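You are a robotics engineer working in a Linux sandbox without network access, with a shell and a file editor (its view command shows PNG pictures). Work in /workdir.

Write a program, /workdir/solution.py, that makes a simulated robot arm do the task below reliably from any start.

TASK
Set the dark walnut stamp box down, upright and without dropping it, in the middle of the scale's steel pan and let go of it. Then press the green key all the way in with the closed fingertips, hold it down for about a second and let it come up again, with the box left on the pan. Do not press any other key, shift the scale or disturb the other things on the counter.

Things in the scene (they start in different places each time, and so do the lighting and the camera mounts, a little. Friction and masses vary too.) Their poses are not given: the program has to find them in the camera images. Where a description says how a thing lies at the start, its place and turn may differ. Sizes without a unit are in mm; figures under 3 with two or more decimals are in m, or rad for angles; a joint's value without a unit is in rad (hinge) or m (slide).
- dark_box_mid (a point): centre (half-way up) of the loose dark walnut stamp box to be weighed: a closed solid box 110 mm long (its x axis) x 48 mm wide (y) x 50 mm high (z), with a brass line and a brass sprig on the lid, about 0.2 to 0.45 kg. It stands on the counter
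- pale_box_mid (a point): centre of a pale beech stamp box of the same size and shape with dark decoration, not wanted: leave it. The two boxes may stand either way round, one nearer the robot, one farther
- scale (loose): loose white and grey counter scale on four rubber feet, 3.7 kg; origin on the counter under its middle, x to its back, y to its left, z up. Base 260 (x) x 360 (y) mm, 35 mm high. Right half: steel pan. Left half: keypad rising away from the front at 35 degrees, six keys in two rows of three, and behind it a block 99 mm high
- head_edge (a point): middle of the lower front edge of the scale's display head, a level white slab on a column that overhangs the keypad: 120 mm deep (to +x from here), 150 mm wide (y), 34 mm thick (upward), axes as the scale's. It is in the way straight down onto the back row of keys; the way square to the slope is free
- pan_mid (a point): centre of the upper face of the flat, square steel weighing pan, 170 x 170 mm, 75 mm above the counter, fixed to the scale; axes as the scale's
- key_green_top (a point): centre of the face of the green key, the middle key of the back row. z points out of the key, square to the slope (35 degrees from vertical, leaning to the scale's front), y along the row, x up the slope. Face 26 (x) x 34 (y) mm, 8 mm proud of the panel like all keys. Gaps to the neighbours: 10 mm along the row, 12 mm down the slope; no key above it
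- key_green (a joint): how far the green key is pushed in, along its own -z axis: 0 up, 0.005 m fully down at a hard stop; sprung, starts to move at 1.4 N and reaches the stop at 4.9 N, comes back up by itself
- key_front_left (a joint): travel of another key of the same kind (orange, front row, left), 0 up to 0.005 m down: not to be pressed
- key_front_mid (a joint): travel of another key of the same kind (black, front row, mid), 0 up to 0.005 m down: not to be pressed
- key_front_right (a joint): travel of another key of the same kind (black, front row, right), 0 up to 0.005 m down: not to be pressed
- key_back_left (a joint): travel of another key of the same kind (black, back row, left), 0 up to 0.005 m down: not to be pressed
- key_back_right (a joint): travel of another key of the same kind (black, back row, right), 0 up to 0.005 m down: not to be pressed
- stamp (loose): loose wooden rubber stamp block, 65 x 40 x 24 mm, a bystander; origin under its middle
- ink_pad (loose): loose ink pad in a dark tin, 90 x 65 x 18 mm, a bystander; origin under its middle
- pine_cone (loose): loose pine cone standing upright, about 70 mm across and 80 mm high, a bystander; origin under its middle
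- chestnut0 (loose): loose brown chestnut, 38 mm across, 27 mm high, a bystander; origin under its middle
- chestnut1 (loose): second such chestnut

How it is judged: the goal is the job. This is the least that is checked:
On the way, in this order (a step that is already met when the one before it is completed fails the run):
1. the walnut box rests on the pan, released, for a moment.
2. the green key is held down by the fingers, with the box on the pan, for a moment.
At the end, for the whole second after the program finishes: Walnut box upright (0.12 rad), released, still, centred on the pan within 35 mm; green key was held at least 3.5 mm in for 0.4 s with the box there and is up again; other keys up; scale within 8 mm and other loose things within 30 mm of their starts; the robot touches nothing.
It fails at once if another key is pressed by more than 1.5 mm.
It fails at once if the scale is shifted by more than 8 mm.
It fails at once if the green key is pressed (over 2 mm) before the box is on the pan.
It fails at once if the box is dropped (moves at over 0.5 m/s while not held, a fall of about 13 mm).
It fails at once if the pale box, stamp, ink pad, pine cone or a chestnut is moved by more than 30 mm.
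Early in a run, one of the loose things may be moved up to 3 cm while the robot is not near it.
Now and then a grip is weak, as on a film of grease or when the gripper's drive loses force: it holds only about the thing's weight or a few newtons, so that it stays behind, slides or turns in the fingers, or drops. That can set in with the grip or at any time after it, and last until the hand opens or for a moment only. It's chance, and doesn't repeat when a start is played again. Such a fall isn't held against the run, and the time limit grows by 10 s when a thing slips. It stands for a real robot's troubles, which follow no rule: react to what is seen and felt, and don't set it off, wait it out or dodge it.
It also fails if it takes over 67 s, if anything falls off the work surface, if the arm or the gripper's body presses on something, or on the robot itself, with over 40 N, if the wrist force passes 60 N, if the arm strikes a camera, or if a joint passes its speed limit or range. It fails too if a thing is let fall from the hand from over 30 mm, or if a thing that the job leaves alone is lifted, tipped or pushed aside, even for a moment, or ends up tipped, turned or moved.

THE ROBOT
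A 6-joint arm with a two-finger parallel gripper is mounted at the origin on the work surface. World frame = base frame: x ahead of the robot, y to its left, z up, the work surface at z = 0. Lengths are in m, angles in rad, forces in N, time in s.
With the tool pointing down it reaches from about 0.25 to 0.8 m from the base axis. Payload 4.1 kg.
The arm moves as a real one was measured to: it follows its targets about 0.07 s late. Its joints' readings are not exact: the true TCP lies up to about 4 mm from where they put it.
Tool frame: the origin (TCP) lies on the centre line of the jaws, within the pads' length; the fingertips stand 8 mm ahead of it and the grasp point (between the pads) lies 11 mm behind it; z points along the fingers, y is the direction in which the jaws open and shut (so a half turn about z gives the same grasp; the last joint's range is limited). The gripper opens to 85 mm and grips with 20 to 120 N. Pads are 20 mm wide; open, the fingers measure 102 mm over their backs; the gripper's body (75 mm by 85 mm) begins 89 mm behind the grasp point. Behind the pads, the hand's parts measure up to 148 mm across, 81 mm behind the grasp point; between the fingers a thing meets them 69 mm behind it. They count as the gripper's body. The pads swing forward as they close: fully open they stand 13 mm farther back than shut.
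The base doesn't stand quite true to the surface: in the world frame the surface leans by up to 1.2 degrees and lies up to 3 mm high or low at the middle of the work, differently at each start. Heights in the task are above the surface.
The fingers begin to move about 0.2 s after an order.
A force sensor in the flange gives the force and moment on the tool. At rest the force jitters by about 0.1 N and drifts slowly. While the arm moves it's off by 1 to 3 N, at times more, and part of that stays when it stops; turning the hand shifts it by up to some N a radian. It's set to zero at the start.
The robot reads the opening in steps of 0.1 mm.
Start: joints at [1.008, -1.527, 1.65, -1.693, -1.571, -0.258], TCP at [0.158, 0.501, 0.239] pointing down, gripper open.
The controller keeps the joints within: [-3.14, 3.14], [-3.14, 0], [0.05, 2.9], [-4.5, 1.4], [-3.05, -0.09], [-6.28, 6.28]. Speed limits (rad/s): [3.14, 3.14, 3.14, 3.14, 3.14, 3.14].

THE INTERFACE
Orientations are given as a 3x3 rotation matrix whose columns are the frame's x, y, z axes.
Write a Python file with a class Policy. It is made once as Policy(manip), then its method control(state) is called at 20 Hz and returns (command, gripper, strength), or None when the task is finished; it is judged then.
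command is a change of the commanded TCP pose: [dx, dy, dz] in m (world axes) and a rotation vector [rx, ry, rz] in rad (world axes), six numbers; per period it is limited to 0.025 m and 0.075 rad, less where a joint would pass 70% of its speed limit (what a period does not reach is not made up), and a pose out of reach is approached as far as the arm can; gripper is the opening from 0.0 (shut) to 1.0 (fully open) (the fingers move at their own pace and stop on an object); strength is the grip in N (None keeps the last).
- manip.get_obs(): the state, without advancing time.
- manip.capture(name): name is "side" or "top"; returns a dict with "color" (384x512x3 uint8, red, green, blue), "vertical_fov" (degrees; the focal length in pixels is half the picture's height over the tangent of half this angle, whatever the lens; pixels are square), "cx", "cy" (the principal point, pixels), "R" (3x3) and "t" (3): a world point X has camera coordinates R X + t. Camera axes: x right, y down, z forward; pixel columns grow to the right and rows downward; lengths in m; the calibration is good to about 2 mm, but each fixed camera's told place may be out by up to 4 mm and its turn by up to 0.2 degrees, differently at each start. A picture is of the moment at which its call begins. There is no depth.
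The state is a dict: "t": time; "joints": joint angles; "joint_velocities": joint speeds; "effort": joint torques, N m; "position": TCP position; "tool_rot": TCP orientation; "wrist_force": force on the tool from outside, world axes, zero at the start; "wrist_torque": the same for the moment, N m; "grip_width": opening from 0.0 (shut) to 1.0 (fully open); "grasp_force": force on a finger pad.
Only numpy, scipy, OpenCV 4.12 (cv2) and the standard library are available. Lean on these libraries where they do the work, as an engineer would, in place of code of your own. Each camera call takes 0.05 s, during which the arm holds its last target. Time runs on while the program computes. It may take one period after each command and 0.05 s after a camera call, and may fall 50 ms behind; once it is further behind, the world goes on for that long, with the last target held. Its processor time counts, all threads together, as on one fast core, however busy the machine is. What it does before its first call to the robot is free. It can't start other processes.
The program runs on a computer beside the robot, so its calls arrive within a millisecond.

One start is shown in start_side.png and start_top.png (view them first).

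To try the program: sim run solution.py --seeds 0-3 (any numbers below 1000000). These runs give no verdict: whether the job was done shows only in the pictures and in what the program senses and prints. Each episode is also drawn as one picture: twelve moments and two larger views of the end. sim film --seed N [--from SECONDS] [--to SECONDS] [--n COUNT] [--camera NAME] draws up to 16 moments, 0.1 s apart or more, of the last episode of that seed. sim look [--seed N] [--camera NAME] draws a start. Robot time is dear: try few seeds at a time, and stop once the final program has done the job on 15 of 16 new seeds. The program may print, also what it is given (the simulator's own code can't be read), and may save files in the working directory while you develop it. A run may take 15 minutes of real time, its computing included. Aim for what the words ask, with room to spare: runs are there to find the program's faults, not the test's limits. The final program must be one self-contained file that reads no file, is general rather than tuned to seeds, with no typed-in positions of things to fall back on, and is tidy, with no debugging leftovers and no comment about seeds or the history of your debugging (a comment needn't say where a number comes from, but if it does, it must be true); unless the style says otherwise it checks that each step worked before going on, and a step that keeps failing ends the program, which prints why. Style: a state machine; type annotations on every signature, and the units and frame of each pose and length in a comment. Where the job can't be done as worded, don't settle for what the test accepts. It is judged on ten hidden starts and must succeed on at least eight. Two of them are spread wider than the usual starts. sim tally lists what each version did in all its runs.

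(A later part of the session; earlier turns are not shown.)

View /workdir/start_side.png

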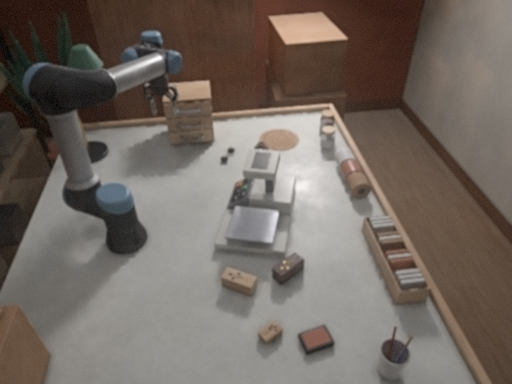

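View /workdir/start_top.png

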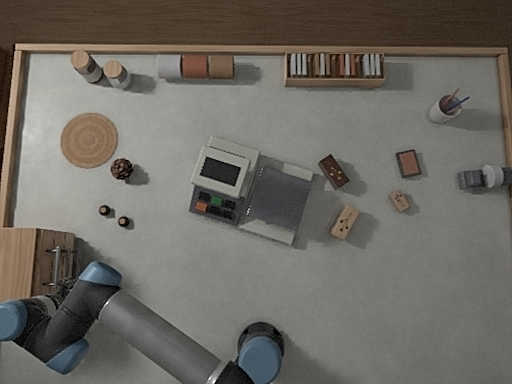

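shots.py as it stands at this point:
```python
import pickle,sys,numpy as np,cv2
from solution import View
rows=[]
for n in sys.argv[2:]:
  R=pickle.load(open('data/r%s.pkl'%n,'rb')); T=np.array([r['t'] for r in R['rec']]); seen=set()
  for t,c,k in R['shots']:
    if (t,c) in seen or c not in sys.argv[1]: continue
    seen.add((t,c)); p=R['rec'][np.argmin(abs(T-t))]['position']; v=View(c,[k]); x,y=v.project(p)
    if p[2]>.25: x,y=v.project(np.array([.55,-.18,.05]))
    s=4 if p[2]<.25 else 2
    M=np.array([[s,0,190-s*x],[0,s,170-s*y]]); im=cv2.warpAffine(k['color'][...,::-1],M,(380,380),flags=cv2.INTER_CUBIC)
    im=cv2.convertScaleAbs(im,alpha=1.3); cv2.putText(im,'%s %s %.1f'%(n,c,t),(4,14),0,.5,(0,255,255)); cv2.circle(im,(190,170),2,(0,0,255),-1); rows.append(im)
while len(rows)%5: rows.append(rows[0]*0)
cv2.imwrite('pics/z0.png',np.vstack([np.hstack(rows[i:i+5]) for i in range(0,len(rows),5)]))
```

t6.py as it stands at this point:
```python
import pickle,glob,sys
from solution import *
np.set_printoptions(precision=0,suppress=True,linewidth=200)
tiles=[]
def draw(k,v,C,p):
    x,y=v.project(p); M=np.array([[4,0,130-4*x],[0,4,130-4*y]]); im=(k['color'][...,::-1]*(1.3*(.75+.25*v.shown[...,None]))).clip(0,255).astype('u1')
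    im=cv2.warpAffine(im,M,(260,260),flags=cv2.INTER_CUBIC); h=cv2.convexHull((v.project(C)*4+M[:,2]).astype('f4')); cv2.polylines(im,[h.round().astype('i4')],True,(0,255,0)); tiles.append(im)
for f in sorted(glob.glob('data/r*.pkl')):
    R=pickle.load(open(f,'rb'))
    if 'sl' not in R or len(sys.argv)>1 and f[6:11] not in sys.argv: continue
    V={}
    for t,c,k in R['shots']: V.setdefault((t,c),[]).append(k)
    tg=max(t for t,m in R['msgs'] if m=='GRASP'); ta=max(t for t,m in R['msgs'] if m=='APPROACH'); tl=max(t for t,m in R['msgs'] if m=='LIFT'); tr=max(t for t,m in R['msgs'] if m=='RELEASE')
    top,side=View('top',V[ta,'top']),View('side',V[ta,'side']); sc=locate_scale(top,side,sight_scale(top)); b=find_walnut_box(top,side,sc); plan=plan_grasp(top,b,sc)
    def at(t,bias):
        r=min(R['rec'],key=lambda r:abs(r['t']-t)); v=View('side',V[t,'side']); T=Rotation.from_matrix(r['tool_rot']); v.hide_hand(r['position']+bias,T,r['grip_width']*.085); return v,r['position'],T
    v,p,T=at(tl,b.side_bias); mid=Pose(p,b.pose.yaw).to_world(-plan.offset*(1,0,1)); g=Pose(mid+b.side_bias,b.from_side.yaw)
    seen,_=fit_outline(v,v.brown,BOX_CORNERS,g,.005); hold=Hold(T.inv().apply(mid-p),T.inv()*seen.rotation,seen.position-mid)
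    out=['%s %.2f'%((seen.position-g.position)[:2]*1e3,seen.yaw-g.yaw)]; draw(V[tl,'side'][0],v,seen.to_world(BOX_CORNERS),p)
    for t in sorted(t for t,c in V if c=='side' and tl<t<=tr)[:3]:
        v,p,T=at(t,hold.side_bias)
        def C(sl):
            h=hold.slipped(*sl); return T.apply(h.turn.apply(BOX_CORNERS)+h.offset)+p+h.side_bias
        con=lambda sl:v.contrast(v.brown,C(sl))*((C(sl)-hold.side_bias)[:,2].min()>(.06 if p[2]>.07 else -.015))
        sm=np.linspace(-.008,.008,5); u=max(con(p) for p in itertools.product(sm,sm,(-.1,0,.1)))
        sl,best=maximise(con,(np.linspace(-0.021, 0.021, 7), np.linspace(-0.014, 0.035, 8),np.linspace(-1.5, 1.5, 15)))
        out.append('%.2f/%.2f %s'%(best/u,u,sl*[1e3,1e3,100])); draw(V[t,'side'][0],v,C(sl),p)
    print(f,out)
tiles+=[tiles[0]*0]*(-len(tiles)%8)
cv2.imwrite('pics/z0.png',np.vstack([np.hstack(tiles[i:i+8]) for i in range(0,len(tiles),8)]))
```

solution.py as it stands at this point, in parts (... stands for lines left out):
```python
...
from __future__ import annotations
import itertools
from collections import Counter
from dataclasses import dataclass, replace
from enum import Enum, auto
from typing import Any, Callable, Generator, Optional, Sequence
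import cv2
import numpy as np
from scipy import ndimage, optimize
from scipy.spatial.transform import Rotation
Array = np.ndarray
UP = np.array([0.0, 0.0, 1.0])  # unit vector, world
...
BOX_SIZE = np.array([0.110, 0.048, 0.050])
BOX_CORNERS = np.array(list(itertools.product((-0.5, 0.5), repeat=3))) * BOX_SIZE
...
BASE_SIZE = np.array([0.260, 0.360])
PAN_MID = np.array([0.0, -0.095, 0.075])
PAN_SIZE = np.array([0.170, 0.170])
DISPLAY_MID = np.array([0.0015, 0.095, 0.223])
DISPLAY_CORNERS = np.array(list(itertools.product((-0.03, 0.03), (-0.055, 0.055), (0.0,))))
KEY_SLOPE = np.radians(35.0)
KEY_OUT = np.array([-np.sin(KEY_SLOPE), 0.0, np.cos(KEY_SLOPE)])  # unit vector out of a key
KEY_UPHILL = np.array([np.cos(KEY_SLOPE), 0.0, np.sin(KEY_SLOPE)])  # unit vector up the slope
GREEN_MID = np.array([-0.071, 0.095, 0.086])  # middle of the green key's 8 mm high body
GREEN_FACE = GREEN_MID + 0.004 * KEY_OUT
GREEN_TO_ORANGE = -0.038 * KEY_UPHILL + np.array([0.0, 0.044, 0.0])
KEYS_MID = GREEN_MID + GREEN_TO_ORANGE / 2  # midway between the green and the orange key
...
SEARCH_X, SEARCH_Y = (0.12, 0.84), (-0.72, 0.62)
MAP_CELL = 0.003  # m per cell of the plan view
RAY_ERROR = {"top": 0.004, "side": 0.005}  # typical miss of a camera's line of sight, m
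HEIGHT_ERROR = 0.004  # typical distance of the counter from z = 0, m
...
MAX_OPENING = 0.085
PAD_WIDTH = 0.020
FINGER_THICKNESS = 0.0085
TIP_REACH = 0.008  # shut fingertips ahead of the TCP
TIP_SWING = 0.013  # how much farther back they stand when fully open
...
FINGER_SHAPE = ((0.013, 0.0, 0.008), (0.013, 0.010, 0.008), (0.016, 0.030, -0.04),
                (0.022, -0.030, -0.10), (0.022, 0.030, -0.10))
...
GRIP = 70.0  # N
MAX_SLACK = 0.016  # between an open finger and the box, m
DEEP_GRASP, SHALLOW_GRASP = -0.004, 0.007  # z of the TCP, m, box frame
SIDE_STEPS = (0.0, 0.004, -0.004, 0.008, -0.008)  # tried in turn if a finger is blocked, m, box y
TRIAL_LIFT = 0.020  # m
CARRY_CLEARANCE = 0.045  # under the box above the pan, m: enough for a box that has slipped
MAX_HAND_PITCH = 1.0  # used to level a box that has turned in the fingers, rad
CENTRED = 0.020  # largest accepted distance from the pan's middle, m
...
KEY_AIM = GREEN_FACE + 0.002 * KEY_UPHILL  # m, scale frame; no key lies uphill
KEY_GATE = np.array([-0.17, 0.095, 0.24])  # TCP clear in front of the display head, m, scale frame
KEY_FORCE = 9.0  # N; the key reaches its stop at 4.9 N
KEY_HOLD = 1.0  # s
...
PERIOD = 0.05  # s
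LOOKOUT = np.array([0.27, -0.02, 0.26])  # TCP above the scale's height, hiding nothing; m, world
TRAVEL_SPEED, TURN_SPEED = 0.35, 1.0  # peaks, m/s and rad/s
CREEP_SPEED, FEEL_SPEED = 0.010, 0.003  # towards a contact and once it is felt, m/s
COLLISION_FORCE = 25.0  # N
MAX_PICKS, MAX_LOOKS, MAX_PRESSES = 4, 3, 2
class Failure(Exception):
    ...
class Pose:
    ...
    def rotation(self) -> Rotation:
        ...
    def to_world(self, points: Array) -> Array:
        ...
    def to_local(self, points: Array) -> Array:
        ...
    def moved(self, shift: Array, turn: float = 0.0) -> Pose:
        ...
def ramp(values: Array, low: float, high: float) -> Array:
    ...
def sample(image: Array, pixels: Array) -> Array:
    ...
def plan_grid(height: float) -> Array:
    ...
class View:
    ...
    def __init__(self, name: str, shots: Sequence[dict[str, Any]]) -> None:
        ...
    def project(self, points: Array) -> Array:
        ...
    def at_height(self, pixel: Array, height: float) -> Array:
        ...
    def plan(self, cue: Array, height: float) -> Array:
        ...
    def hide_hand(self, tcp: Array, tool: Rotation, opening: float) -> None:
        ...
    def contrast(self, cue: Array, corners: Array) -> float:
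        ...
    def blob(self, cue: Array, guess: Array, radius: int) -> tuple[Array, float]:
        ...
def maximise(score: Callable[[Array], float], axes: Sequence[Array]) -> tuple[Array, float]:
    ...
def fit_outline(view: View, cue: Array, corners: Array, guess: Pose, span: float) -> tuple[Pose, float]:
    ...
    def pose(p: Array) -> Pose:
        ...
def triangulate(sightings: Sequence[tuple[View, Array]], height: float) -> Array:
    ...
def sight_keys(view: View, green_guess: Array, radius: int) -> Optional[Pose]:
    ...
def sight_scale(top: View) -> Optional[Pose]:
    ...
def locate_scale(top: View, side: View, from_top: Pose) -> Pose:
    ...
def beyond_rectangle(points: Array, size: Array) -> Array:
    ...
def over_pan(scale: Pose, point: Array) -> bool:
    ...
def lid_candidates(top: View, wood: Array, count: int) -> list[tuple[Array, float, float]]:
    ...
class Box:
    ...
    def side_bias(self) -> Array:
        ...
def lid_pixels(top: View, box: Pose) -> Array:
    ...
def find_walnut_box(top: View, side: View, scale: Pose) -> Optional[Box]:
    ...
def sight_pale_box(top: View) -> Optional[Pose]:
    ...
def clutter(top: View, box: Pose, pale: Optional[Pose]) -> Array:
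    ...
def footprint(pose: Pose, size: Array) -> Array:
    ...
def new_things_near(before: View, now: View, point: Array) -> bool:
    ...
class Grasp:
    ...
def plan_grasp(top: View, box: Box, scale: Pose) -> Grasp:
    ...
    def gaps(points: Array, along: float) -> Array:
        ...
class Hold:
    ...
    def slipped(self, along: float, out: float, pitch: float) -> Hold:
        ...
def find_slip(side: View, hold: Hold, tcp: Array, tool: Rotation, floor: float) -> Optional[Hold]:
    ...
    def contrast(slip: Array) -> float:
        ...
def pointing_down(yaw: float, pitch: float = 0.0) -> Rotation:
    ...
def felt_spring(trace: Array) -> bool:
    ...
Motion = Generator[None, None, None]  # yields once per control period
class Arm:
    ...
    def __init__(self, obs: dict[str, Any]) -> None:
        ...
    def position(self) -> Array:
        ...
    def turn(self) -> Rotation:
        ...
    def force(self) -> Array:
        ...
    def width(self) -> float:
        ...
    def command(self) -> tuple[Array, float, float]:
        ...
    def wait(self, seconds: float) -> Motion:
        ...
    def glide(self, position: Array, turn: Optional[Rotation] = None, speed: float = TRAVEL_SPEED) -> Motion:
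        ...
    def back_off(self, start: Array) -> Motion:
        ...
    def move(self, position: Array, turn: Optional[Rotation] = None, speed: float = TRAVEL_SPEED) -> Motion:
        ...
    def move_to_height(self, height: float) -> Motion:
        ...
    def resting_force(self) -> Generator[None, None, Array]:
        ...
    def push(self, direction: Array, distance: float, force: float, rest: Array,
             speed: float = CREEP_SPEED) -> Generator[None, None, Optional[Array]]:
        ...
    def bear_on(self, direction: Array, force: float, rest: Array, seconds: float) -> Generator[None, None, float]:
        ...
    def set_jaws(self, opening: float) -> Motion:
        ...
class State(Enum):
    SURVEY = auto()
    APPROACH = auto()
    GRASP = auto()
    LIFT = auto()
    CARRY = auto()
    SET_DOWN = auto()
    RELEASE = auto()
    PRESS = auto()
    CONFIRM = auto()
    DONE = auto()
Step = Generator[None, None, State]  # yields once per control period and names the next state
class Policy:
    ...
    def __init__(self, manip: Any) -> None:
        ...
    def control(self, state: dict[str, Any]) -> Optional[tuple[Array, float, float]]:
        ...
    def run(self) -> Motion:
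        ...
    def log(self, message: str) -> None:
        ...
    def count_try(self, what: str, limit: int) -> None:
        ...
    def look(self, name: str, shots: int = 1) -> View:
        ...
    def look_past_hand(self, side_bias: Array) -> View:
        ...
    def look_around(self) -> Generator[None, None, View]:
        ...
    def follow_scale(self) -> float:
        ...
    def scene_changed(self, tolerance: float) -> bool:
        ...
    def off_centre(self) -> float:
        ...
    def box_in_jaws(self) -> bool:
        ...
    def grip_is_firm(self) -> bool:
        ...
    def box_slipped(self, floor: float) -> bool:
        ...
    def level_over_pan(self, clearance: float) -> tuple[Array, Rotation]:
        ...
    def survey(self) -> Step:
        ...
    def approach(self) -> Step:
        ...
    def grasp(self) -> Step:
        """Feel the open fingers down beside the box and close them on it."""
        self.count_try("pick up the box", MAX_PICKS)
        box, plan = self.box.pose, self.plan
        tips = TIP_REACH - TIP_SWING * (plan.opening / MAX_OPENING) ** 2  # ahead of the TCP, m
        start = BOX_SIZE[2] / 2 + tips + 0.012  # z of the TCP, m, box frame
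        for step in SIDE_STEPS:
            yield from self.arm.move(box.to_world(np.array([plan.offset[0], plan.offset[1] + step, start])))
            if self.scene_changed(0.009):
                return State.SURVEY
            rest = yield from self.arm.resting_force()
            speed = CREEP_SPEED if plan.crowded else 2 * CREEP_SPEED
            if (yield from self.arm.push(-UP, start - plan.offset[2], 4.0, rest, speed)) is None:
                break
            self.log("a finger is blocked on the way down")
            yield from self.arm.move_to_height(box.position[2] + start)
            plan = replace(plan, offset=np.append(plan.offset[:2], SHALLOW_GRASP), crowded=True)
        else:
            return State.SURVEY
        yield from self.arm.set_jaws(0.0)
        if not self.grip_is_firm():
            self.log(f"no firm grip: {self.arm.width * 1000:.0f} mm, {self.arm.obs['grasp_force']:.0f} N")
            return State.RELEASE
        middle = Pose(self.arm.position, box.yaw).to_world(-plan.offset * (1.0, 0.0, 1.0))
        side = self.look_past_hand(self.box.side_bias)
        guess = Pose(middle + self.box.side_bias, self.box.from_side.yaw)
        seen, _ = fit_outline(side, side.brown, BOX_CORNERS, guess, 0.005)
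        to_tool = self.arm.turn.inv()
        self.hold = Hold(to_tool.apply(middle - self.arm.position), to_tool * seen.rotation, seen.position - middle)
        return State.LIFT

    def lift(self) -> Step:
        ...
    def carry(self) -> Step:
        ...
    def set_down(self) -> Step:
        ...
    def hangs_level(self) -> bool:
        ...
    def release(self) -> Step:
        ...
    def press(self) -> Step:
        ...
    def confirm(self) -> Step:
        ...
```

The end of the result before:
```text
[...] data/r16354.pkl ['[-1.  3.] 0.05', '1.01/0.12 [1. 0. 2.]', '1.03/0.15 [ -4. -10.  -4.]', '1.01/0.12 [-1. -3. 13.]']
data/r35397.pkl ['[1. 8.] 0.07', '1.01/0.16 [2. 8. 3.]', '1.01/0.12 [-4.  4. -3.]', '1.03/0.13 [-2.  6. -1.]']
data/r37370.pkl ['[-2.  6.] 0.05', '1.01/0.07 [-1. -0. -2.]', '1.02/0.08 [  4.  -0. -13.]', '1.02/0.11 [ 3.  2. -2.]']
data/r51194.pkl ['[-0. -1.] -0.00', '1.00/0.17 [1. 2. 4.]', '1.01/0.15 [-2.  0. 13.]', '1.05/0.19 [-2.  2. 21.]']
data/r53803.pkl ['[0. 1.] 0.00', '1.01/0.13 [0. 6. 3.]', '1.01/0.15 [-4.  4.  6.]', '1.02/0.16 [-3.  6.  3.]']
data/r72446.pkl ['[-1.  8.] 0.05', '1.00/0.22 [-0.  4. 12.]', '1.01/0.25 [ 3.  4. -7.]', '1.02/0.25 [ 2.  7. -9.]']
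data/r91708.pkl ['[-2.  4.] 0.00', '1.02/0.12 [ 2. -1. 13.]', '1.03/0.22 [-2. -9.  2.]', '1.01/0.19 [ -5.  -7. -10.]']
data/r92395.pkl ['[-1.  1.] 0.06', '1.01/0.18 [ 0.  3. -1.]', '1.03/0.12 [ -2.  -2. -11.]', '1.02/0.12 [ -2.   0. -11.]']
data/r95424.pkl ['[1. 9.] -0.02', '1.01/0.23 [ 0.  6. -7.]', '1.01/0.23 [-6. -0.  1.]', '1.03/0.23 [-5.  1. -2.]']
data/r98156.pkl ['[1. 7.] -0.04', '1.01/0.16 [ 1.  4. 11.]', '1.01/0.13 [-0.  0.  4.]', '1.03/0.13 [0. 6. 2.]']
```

```bash
cd /workdir; sed -i 's/fit_outline(side, side.brown, BOX_CORNERS, guess, 0.005)/fit_outline(side, side.dark, BOX_CORNERS, guess, 0.005)/' solution.py; sed -i 's/fit_outline(v,v.brown/fit_outline(v,v.dark/' t6.py; python3 t6.py
cat > fault.py <<'E'

# development only: loosen the fingers on purpose to exercise the recovery
_Dev = Policy
class Policy(_Dev):
    def __init__(s, m):
        super().__init__(m); s.t0 = None; s.mode = None
    def control(s, st):
        r = super().control(st)
        if r is None: return r
        if s.mode is None:
            s.mode = MODES[int(s.manip.shots[0][2]['color'].sum()) % len(MODES)] if s.manip.shots else None
            if s.mode: print('fault', s.mode)
            return r
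        name, delay, dur, extra = s.mode
        if s.t0 is None and s.msgs[-1][1] == name: s.t0 = st['t']; s.w = st['grip_width']
        if s.t0 is not None and delay <= st['t'] - s.t0 < delay + dur and s.arm.opening == 0:
            return r[0], extra / 85, 20.0
        return r
E
(cat solution.py tail.py; echo "MODES=[('LIFT',0.0,.9,52),('CARRY',1.2,.4,56),('SET_DOWN',0.0,.4,56),('CARRY',1.9,.4,56),('CARRY',.9,.1,49)]"; cat fault.py) > devf.py; sim run devf.py --seeds 20-25 | grep -v drawn
```

```text
data/r06839.pkl ['[-0.  2.] 0.05', '1.03/0.11 [-1. -8.  3.]', '1.03/0.13 [ 2. -2. -5.]', '1.01/0.20 [ 0. -1.  7.]']
data/r11551.pkl ['[-0. -2.] 0.04', '1.01/0.12 [-0. -4.  0.]', '1.05/0.11 [  2.  -6. -12.]', '1.02/0.15 [ 0. -2. -5.]']
data/r16354.pkl ['[-1.  3.] 0.05', '1.01/0.12 [1. 0. 2.]', '1.03/0.15 [ -4. -10.  -4.]', '1.01/0.12 [-1. -3. 13.]']
data/r35397.pkl ['[1. 4.] 0.02', '1.01/0.15 [ 0. -2. 12.]', '1.01/0.12 [-4.  1.  1.]', '1.01/0.13 [-4.  3.  2.]']
data/r37370.pkl ['[-6.  1.] -0.02', '1.01/0.07 [ 5. -8. 10.]', '1.00/0.07 [ 8. -5. -8.]', '1.01/0.10 [ 8. -1.  8.]']
data/r51194.pkl ['[-0. -1.] -0.00', '1.00/0.17 [1. 3. 2.]', '1.01/0.15 [-2.  0. 13.]', '1.04/0.19 [-2.  2. 20.]']
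data/r53803.pkl ['[-0.  1.] 0.00', '1.01/0.13 [0. 5. 3.]', '1.01/0.15 [-4.  4.  6.]', '1.03/0.16 [-3.  6.  3.]']
data/r72446.pkl ['[-1.  6.] 0.04', '1.01/0.22 [ 0.  2. 13.]', '1.03/0.24 [ 3.  2. -6.]', '1.02/0.24 [ 2.  5. -9.]']
data/r91708.pkl ['[-2.  3.] 0.01', '1.03/0.12 [ 1. -2. 12.]', '1.04/0.22 [ -2. -10.   1.]', '1.01/0.19 [ -5.  -8. -11.]']
data/r92395.pkl ['[-1.  1.] 0.04', '1.01/0.18 [-0.  3. -2.]', '1.03/0.12 [-2. -2. -9.]', '1.03/0.12 [ -2.  -0. -10.]']
data/r95424.pkl ['[-0. -1.] -0.02', '1.03/0.20 [-2. -0. -2.]', '1.02/0.20 [ -7. -10.  -1.]', '1.01/0.20 [-7. -8. -2.]']
data/r98156.pkl ['[-0.  7.] -0.01', '1.02/0.16 [ 4.  6. 13.]', '1.03/0.13 [ 1. -0.  5.]', '1.04/0.13 [2. 5. 5.]']
seed 20: ran (40.73 s, 0.92 s of it while the program computed)
  peaks (forces smoothed over 0.04 s; joint_speed as a share of its limit): {'wrist_N': 14.61, 'joint_speed': 0.57}
  printed:
    fault ('CARRY', 0.9, 0.1, 49)
      6.3 s  something has been moved
     12.9 s  GRASP [ 0.475 -0.433  0.026] yaw 0.45 off [0.    0.809 7.   ] open 78
     24.1 s  RELEASE box-pan [ 0.2 -0.   1.6]
     27.5 s  the box stands 1 mm from the pan's middle
     27.5 s  PRESS scale [ 0.523  0.162 -0.002] -0.07 seen-hand [-1.6  0.   1. ]
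     35.0 s  held the key at its stop with 10.7 N depth err -5.2
     39.0 s  done: the box is on the pan and the green key has been pressed
    /workdir/data/r38299.pkl
seed 21: ran (51.53 s, 1.13 s of it while the program computed)
  peaks (forces smoothed over 0.04 s; joint_speed as a share of its limit): {'wrist_N': 22.49, 'joint_speed': 0.6}
  printed:
    fault ('LIFT', 0.0, 0.9, 52)
      6.0 s  something has been moved
     11.8 s  GRASP [ 0.477 -0.347  0.025] yaw -0.70 off [ 0.  0. -4.] open 80
     16.2 s  the grip does not hold
     16.8 s  RELEASE box-pan [-139.7 -453.7  -55.1]
     23.9 s  GRASP [ 0.48  -0.342  0.025] yaw -0.69 off [ 0.  0. -4.] open 80
     34.6 s  RELEASE box-pan [-0.   0.1 -2.5]
     38.3 s  the box stands 8 mm from the pan's middle
     38.3 s  PRESS scale [ 0.561  0.212 -0.002] 0.10 seen-hand [1.5 7.4 4.6]
     45.8 s  held the key at its stop with 9.7 N depth err -1.5
     49.9 s  done: the box is on the pan and the green key has been pressed
    /workdir/data/r49970.pkl
seed 22: ran (24.5 s, 0.75 s of it while the program computed)
  peaks (forces smoothed over 0.04 s; joint_speed as a share of its limit): {'wrist_N': 12.68, 'joint_speed': 0.42}
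  printed:
    fault ('CARRY', 1.2, 0.4, 56)
      6.2 s  something has been moved
     12.4 s  GRASP [ 0.472 -0.396  0.025] yaw 0.46 off [ 0.  0. -4.] open 80
     19.9 s  the box has fallen from the fingers
     22.8 s  giving up in SURVEY: the walnut box lies on its side or lid, and this program cannot right it
    /workdir/data/r73606.pkl
seed 23: ran (53.23 s, 1.18 s of it while the program computed)
  peaks (forces smoothed over 0.04 s; joint_speed as a share of its limit): {'wrist_N': 11.46, 'joint_speed': 0.55}
  printed:
    fault ('CARRY', 0.9, 0.1, 49)
      6.2 s  something has been moved
     12.4 s  GRASP [ 0.596 -0.294  0.027] yaw -0.45 off [ 0.  0. -4.] open 80
     19.5 s  the box has fallen from the fingers
     25.5 s  GRASP [ 0.595 -0.266  0.027] yaw -0.03 off [ 0.  0. -4.] open 80
     34.8 s  RELEASE box-pan [ 0.  -0.   5.7]
     38.8 s  the box stands 2 mm from the pan's middle
     38.8 s  PRESS scale [0.675 0.175 0.   ] -0.19 seen-hand [-1.8 -0.6 -4.8]
     47.0 s  held the key at its stop with 9.5 N depth err -5.1
     51.5 s  done: the box is on the pan and the green key has been pressed
    /workdir/data/r70859.pkl
seed 24: ran (49.87 s, 1.17 s of it while the program computed)
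  peaks (forces smoothed over 0.04 s; joint_speed as a share of its limit): {'wrist_N': 26.89, 'joint_speed': 0.59}
  printed:
    fault ('LIFT', 0.0, 0.9, 52)
      5.7 s  something has been moved
     11.0 s  GRASP [ 0.503 -0.233  0.022] yaw -0.49 off [0.    1.017 7.   ] open 78
     16.2 s  the grip does not hold
     16.8 s  RELEASE box-pan [-103.8 -206.5  -57.6]
     23.3 s  GRASP [ 0.504 -0.228  0.022] yaw -0.50 off [0.    0.573 7.   ] open 79
     32.9 s  RELEASE box-pan [-0.   0.   5.2]
     36.7 s  the box stands 7 mm from the pan's middle
     36.7 s  PRESS scale [ 0.665  0.042 -0.002] -0.20 seen-hand [ 1.1  7.1 -4.2]
     44.1 s  held the key at its stop with 9.7 N depth err -0.7
     48.1 s  done: the box is on the pan and the green key has been pressed
    /workdir/data/r46730.pkl
seed 25: stopped at 20.17 s: the force at the wrist passed 60 N (20.17 s, 0.55 s of it while the program computed)
  peaks (forces smoothed over 0.04 s; joint_speed as a share of its limit): {'wrist_N': 61.38, 'joint_speed': 0.42}
  printed:
    fault ('CARRY', 1.9, 0.4, 56)
      6.5 s  something has been moved
     13.3 s  GRASP [ 0.655 -0.322  0.025] yaw 0.27 off [ 0.  0. -4.] open 80
6 run
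```

```bash
cd /workdir; sim film --seed 25 --from 18.7 --to 20.2 --n 16 --camera side; sim film --seed 22 --from 17.8 --to 19.4 --n 16 --camera side; ls -t pics | head -12; python3 shots.py top,side 73606
```

```text
picture: /workdir/pics/part_2_25.png
picture: /workdir/pics/part_3_22.png
part_3_22.png
part_2_25.png
film_36_25.png
film_36_24.png
film_36_23.png
film_36_22.png
film_36_21.png
film_36_20.png
z0.png
part_1_5.png
part_0_5.png
film_30_14.png
```

View /workdir/pics/part_2_25.png

View /workdir/pics/film_36_25.png

View /workdir/pics/film_36_22.png

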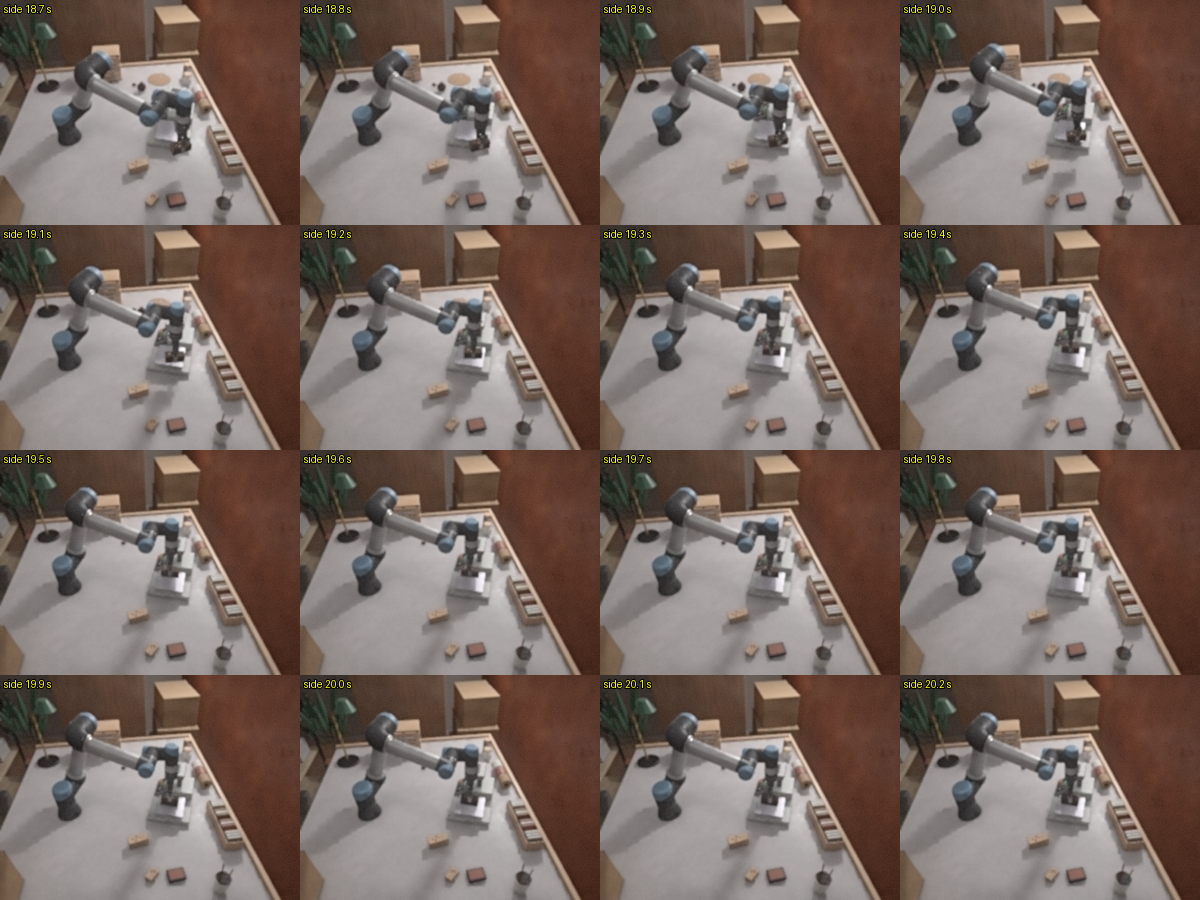

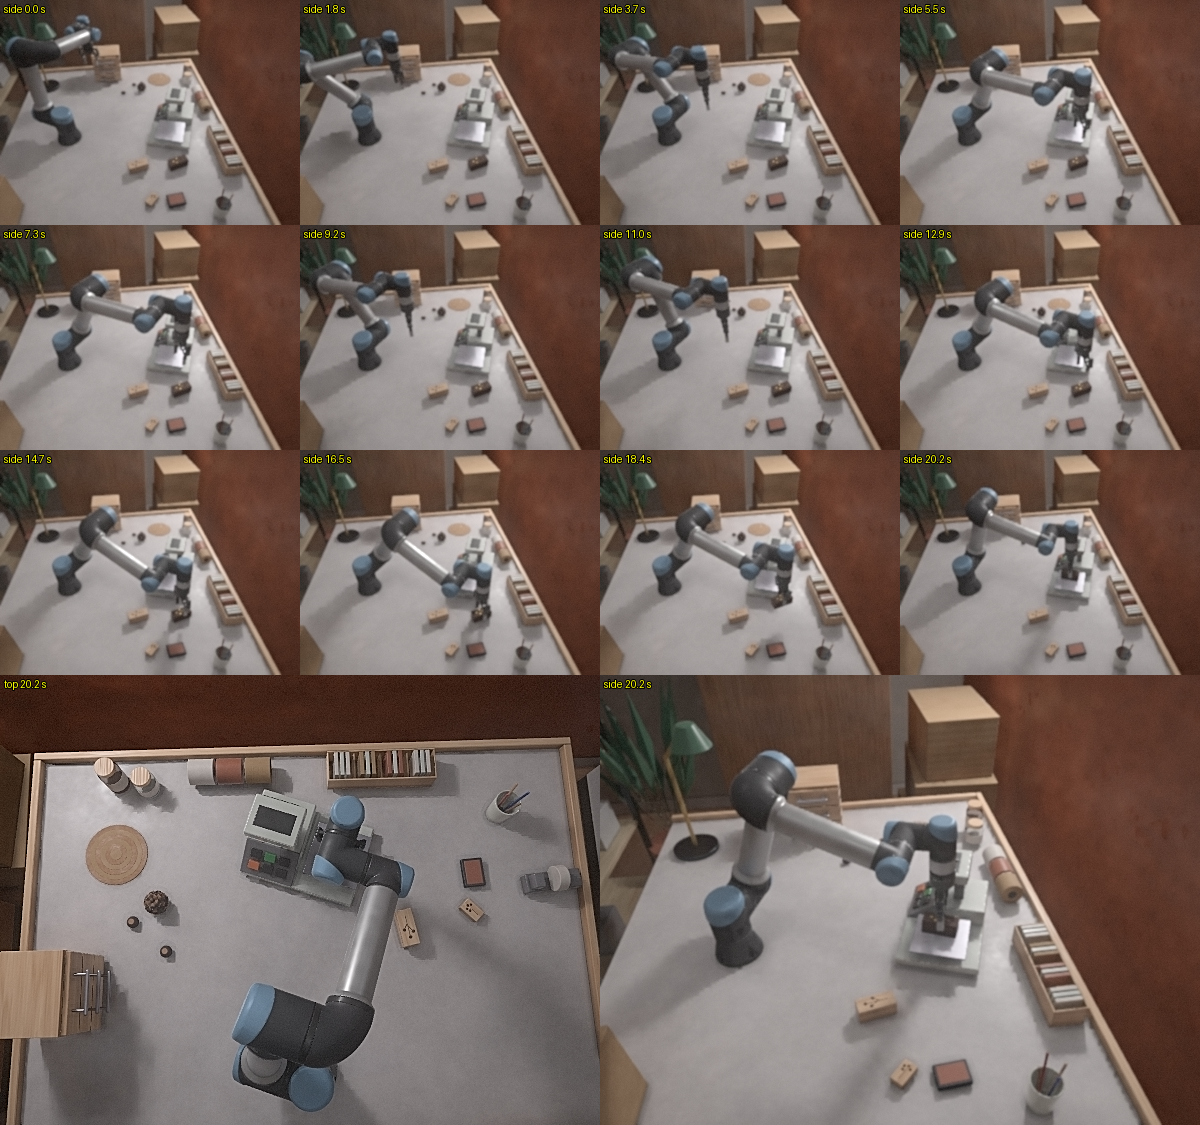

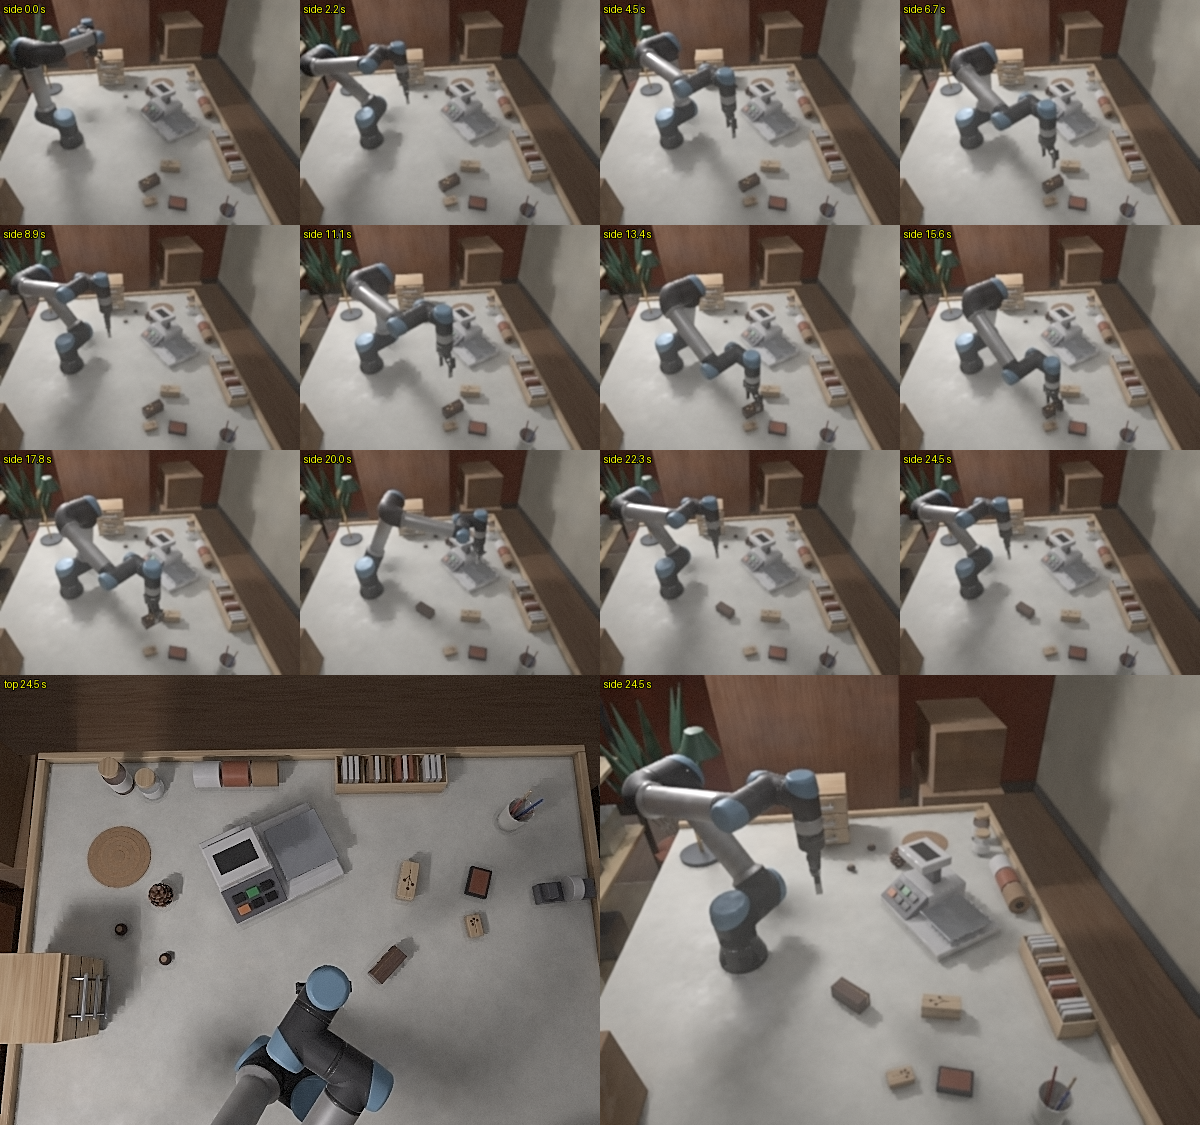

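```bash
cd /workdir; cat > t7.py <<'E'
import pickle,glob,os,numpy as np
for f in sorted(glob.glob('data/r*.pkl'),key=os.path.getmtime):
    R=pickle.load(open(f,'rb'))
    if 'sl' not in R: continue
    M=R['msgs']
    for i,(t,m) in enumerate(M):
        if m=='LIFT':
            t1=next(u for u,n in M[i:] if n in('RELEASE','SURVEY')); rr=[r for r in R['rec'] if t<=r['t']<=t1]
            g=[r['grasp_force'] for r in rr]; w=[r['grip_width']*85 for r in rr]
            print(f,'%.1f-%.1f force %.0f..%.0f width %.1f..%.1f'%(t,t1,min(g),max(g),min(w),max(w)))
E
python3 t7.py; sim tally
```

```text
data/r16354.pkl 14.0-20.5 force 70..73 width 45.1..45.3
data/r72446.pkl 15.6-20.0 force 68..80 width 44.1..45.0
data/r98156.pkl 16.6-22.1 force 72..73 width 45.1..45.1
data/r53803.pkl 18.0-24.6 force 18..80 width 43.3..46.9
data/r06839.pkl 15.3-20.3 force 71..73 width 44.7..44.8
data/r51194.pkl 15.5-20.9 force 71..73 width 44.8..44.9
data/r11551.pkl 15.4-21.0 force 72..73 width 45.3..45.3
data/r95424.pkl 9.6-12.4 force 70..72 width 44.7..44.8
data/r95424.pkl 22.9-28.5 force 71..73 width 44.6..44.7
data/r35397.pkl 16.3-22.3 force 71..73 width 44.6..44.7
data/r92395.pkl 15.3-21.6 force 71..73 width 45.1..45.1
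data/r91708.pkl 15.8-21.1 force 70..73 width 44.3..44.4
data/r37370.pkl 16.5-21.8 force 71..73 width 44.8..44.8
data/r73606.pkl 16.2-19.9 force 0..72 width 0.0..56.0
data/r38299.pkl 17.4-24.1 force 0..76 width 44.1..48.7
data/r70859.pkl 16.2-19.5 force 0..72 width 0.0..49.0
data/r70859.pkl 29.3-34.8 force 67..81 width 44.6..45.5
data/r49970.pkl 15.6-16.8 force 0..71 width 44.2..52.0
data/r49970.pkl 27.7-34.6 force 71..73 width 45.4..45.5
data/r46730.pkl 15.6-16.8 force 0..71 width 42.6..52.0
data/r46730.pkl 27.9-32.9 force 71..72 width 44.1..44.2
version 1, grab.py: 2 runs, on seeds 0-1; peak wrist force 0 N, highest fall 0 mm, largest shift of a thing to be left alone 0 mm
version 2, grab.py: 14 runs, on seeds 2-15; peak wrist force 0 N, highest fall 0 mm, largest shift of a thing to be left alone 0 mm
version 3, dev.py: 2 runs, on seeds 0-1; peak wrist force 60 N, highest fall 0 mm, largest shift of a thing to be left alone 0 mm
version 4, dev.py: 4 runs, on seeds 0-1,8-9; peak wrist force 15 N, highest fall 0 mm, largest shift of a thing to be left alone 0 mm
version 5, dev.py: 8 runs, on seeds 2-7,10,14; peak wrist force 15 N, highest fall 0 mm, largest shift of a thing to be left alone 0 mm
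version 6, devf.py: 6 runs, on seeds 20-25; peak wrist force 61 N, highest fall 91 mm, largest shift of a thing to be left alone 3 mm
The program as it stands hasn't run.
```

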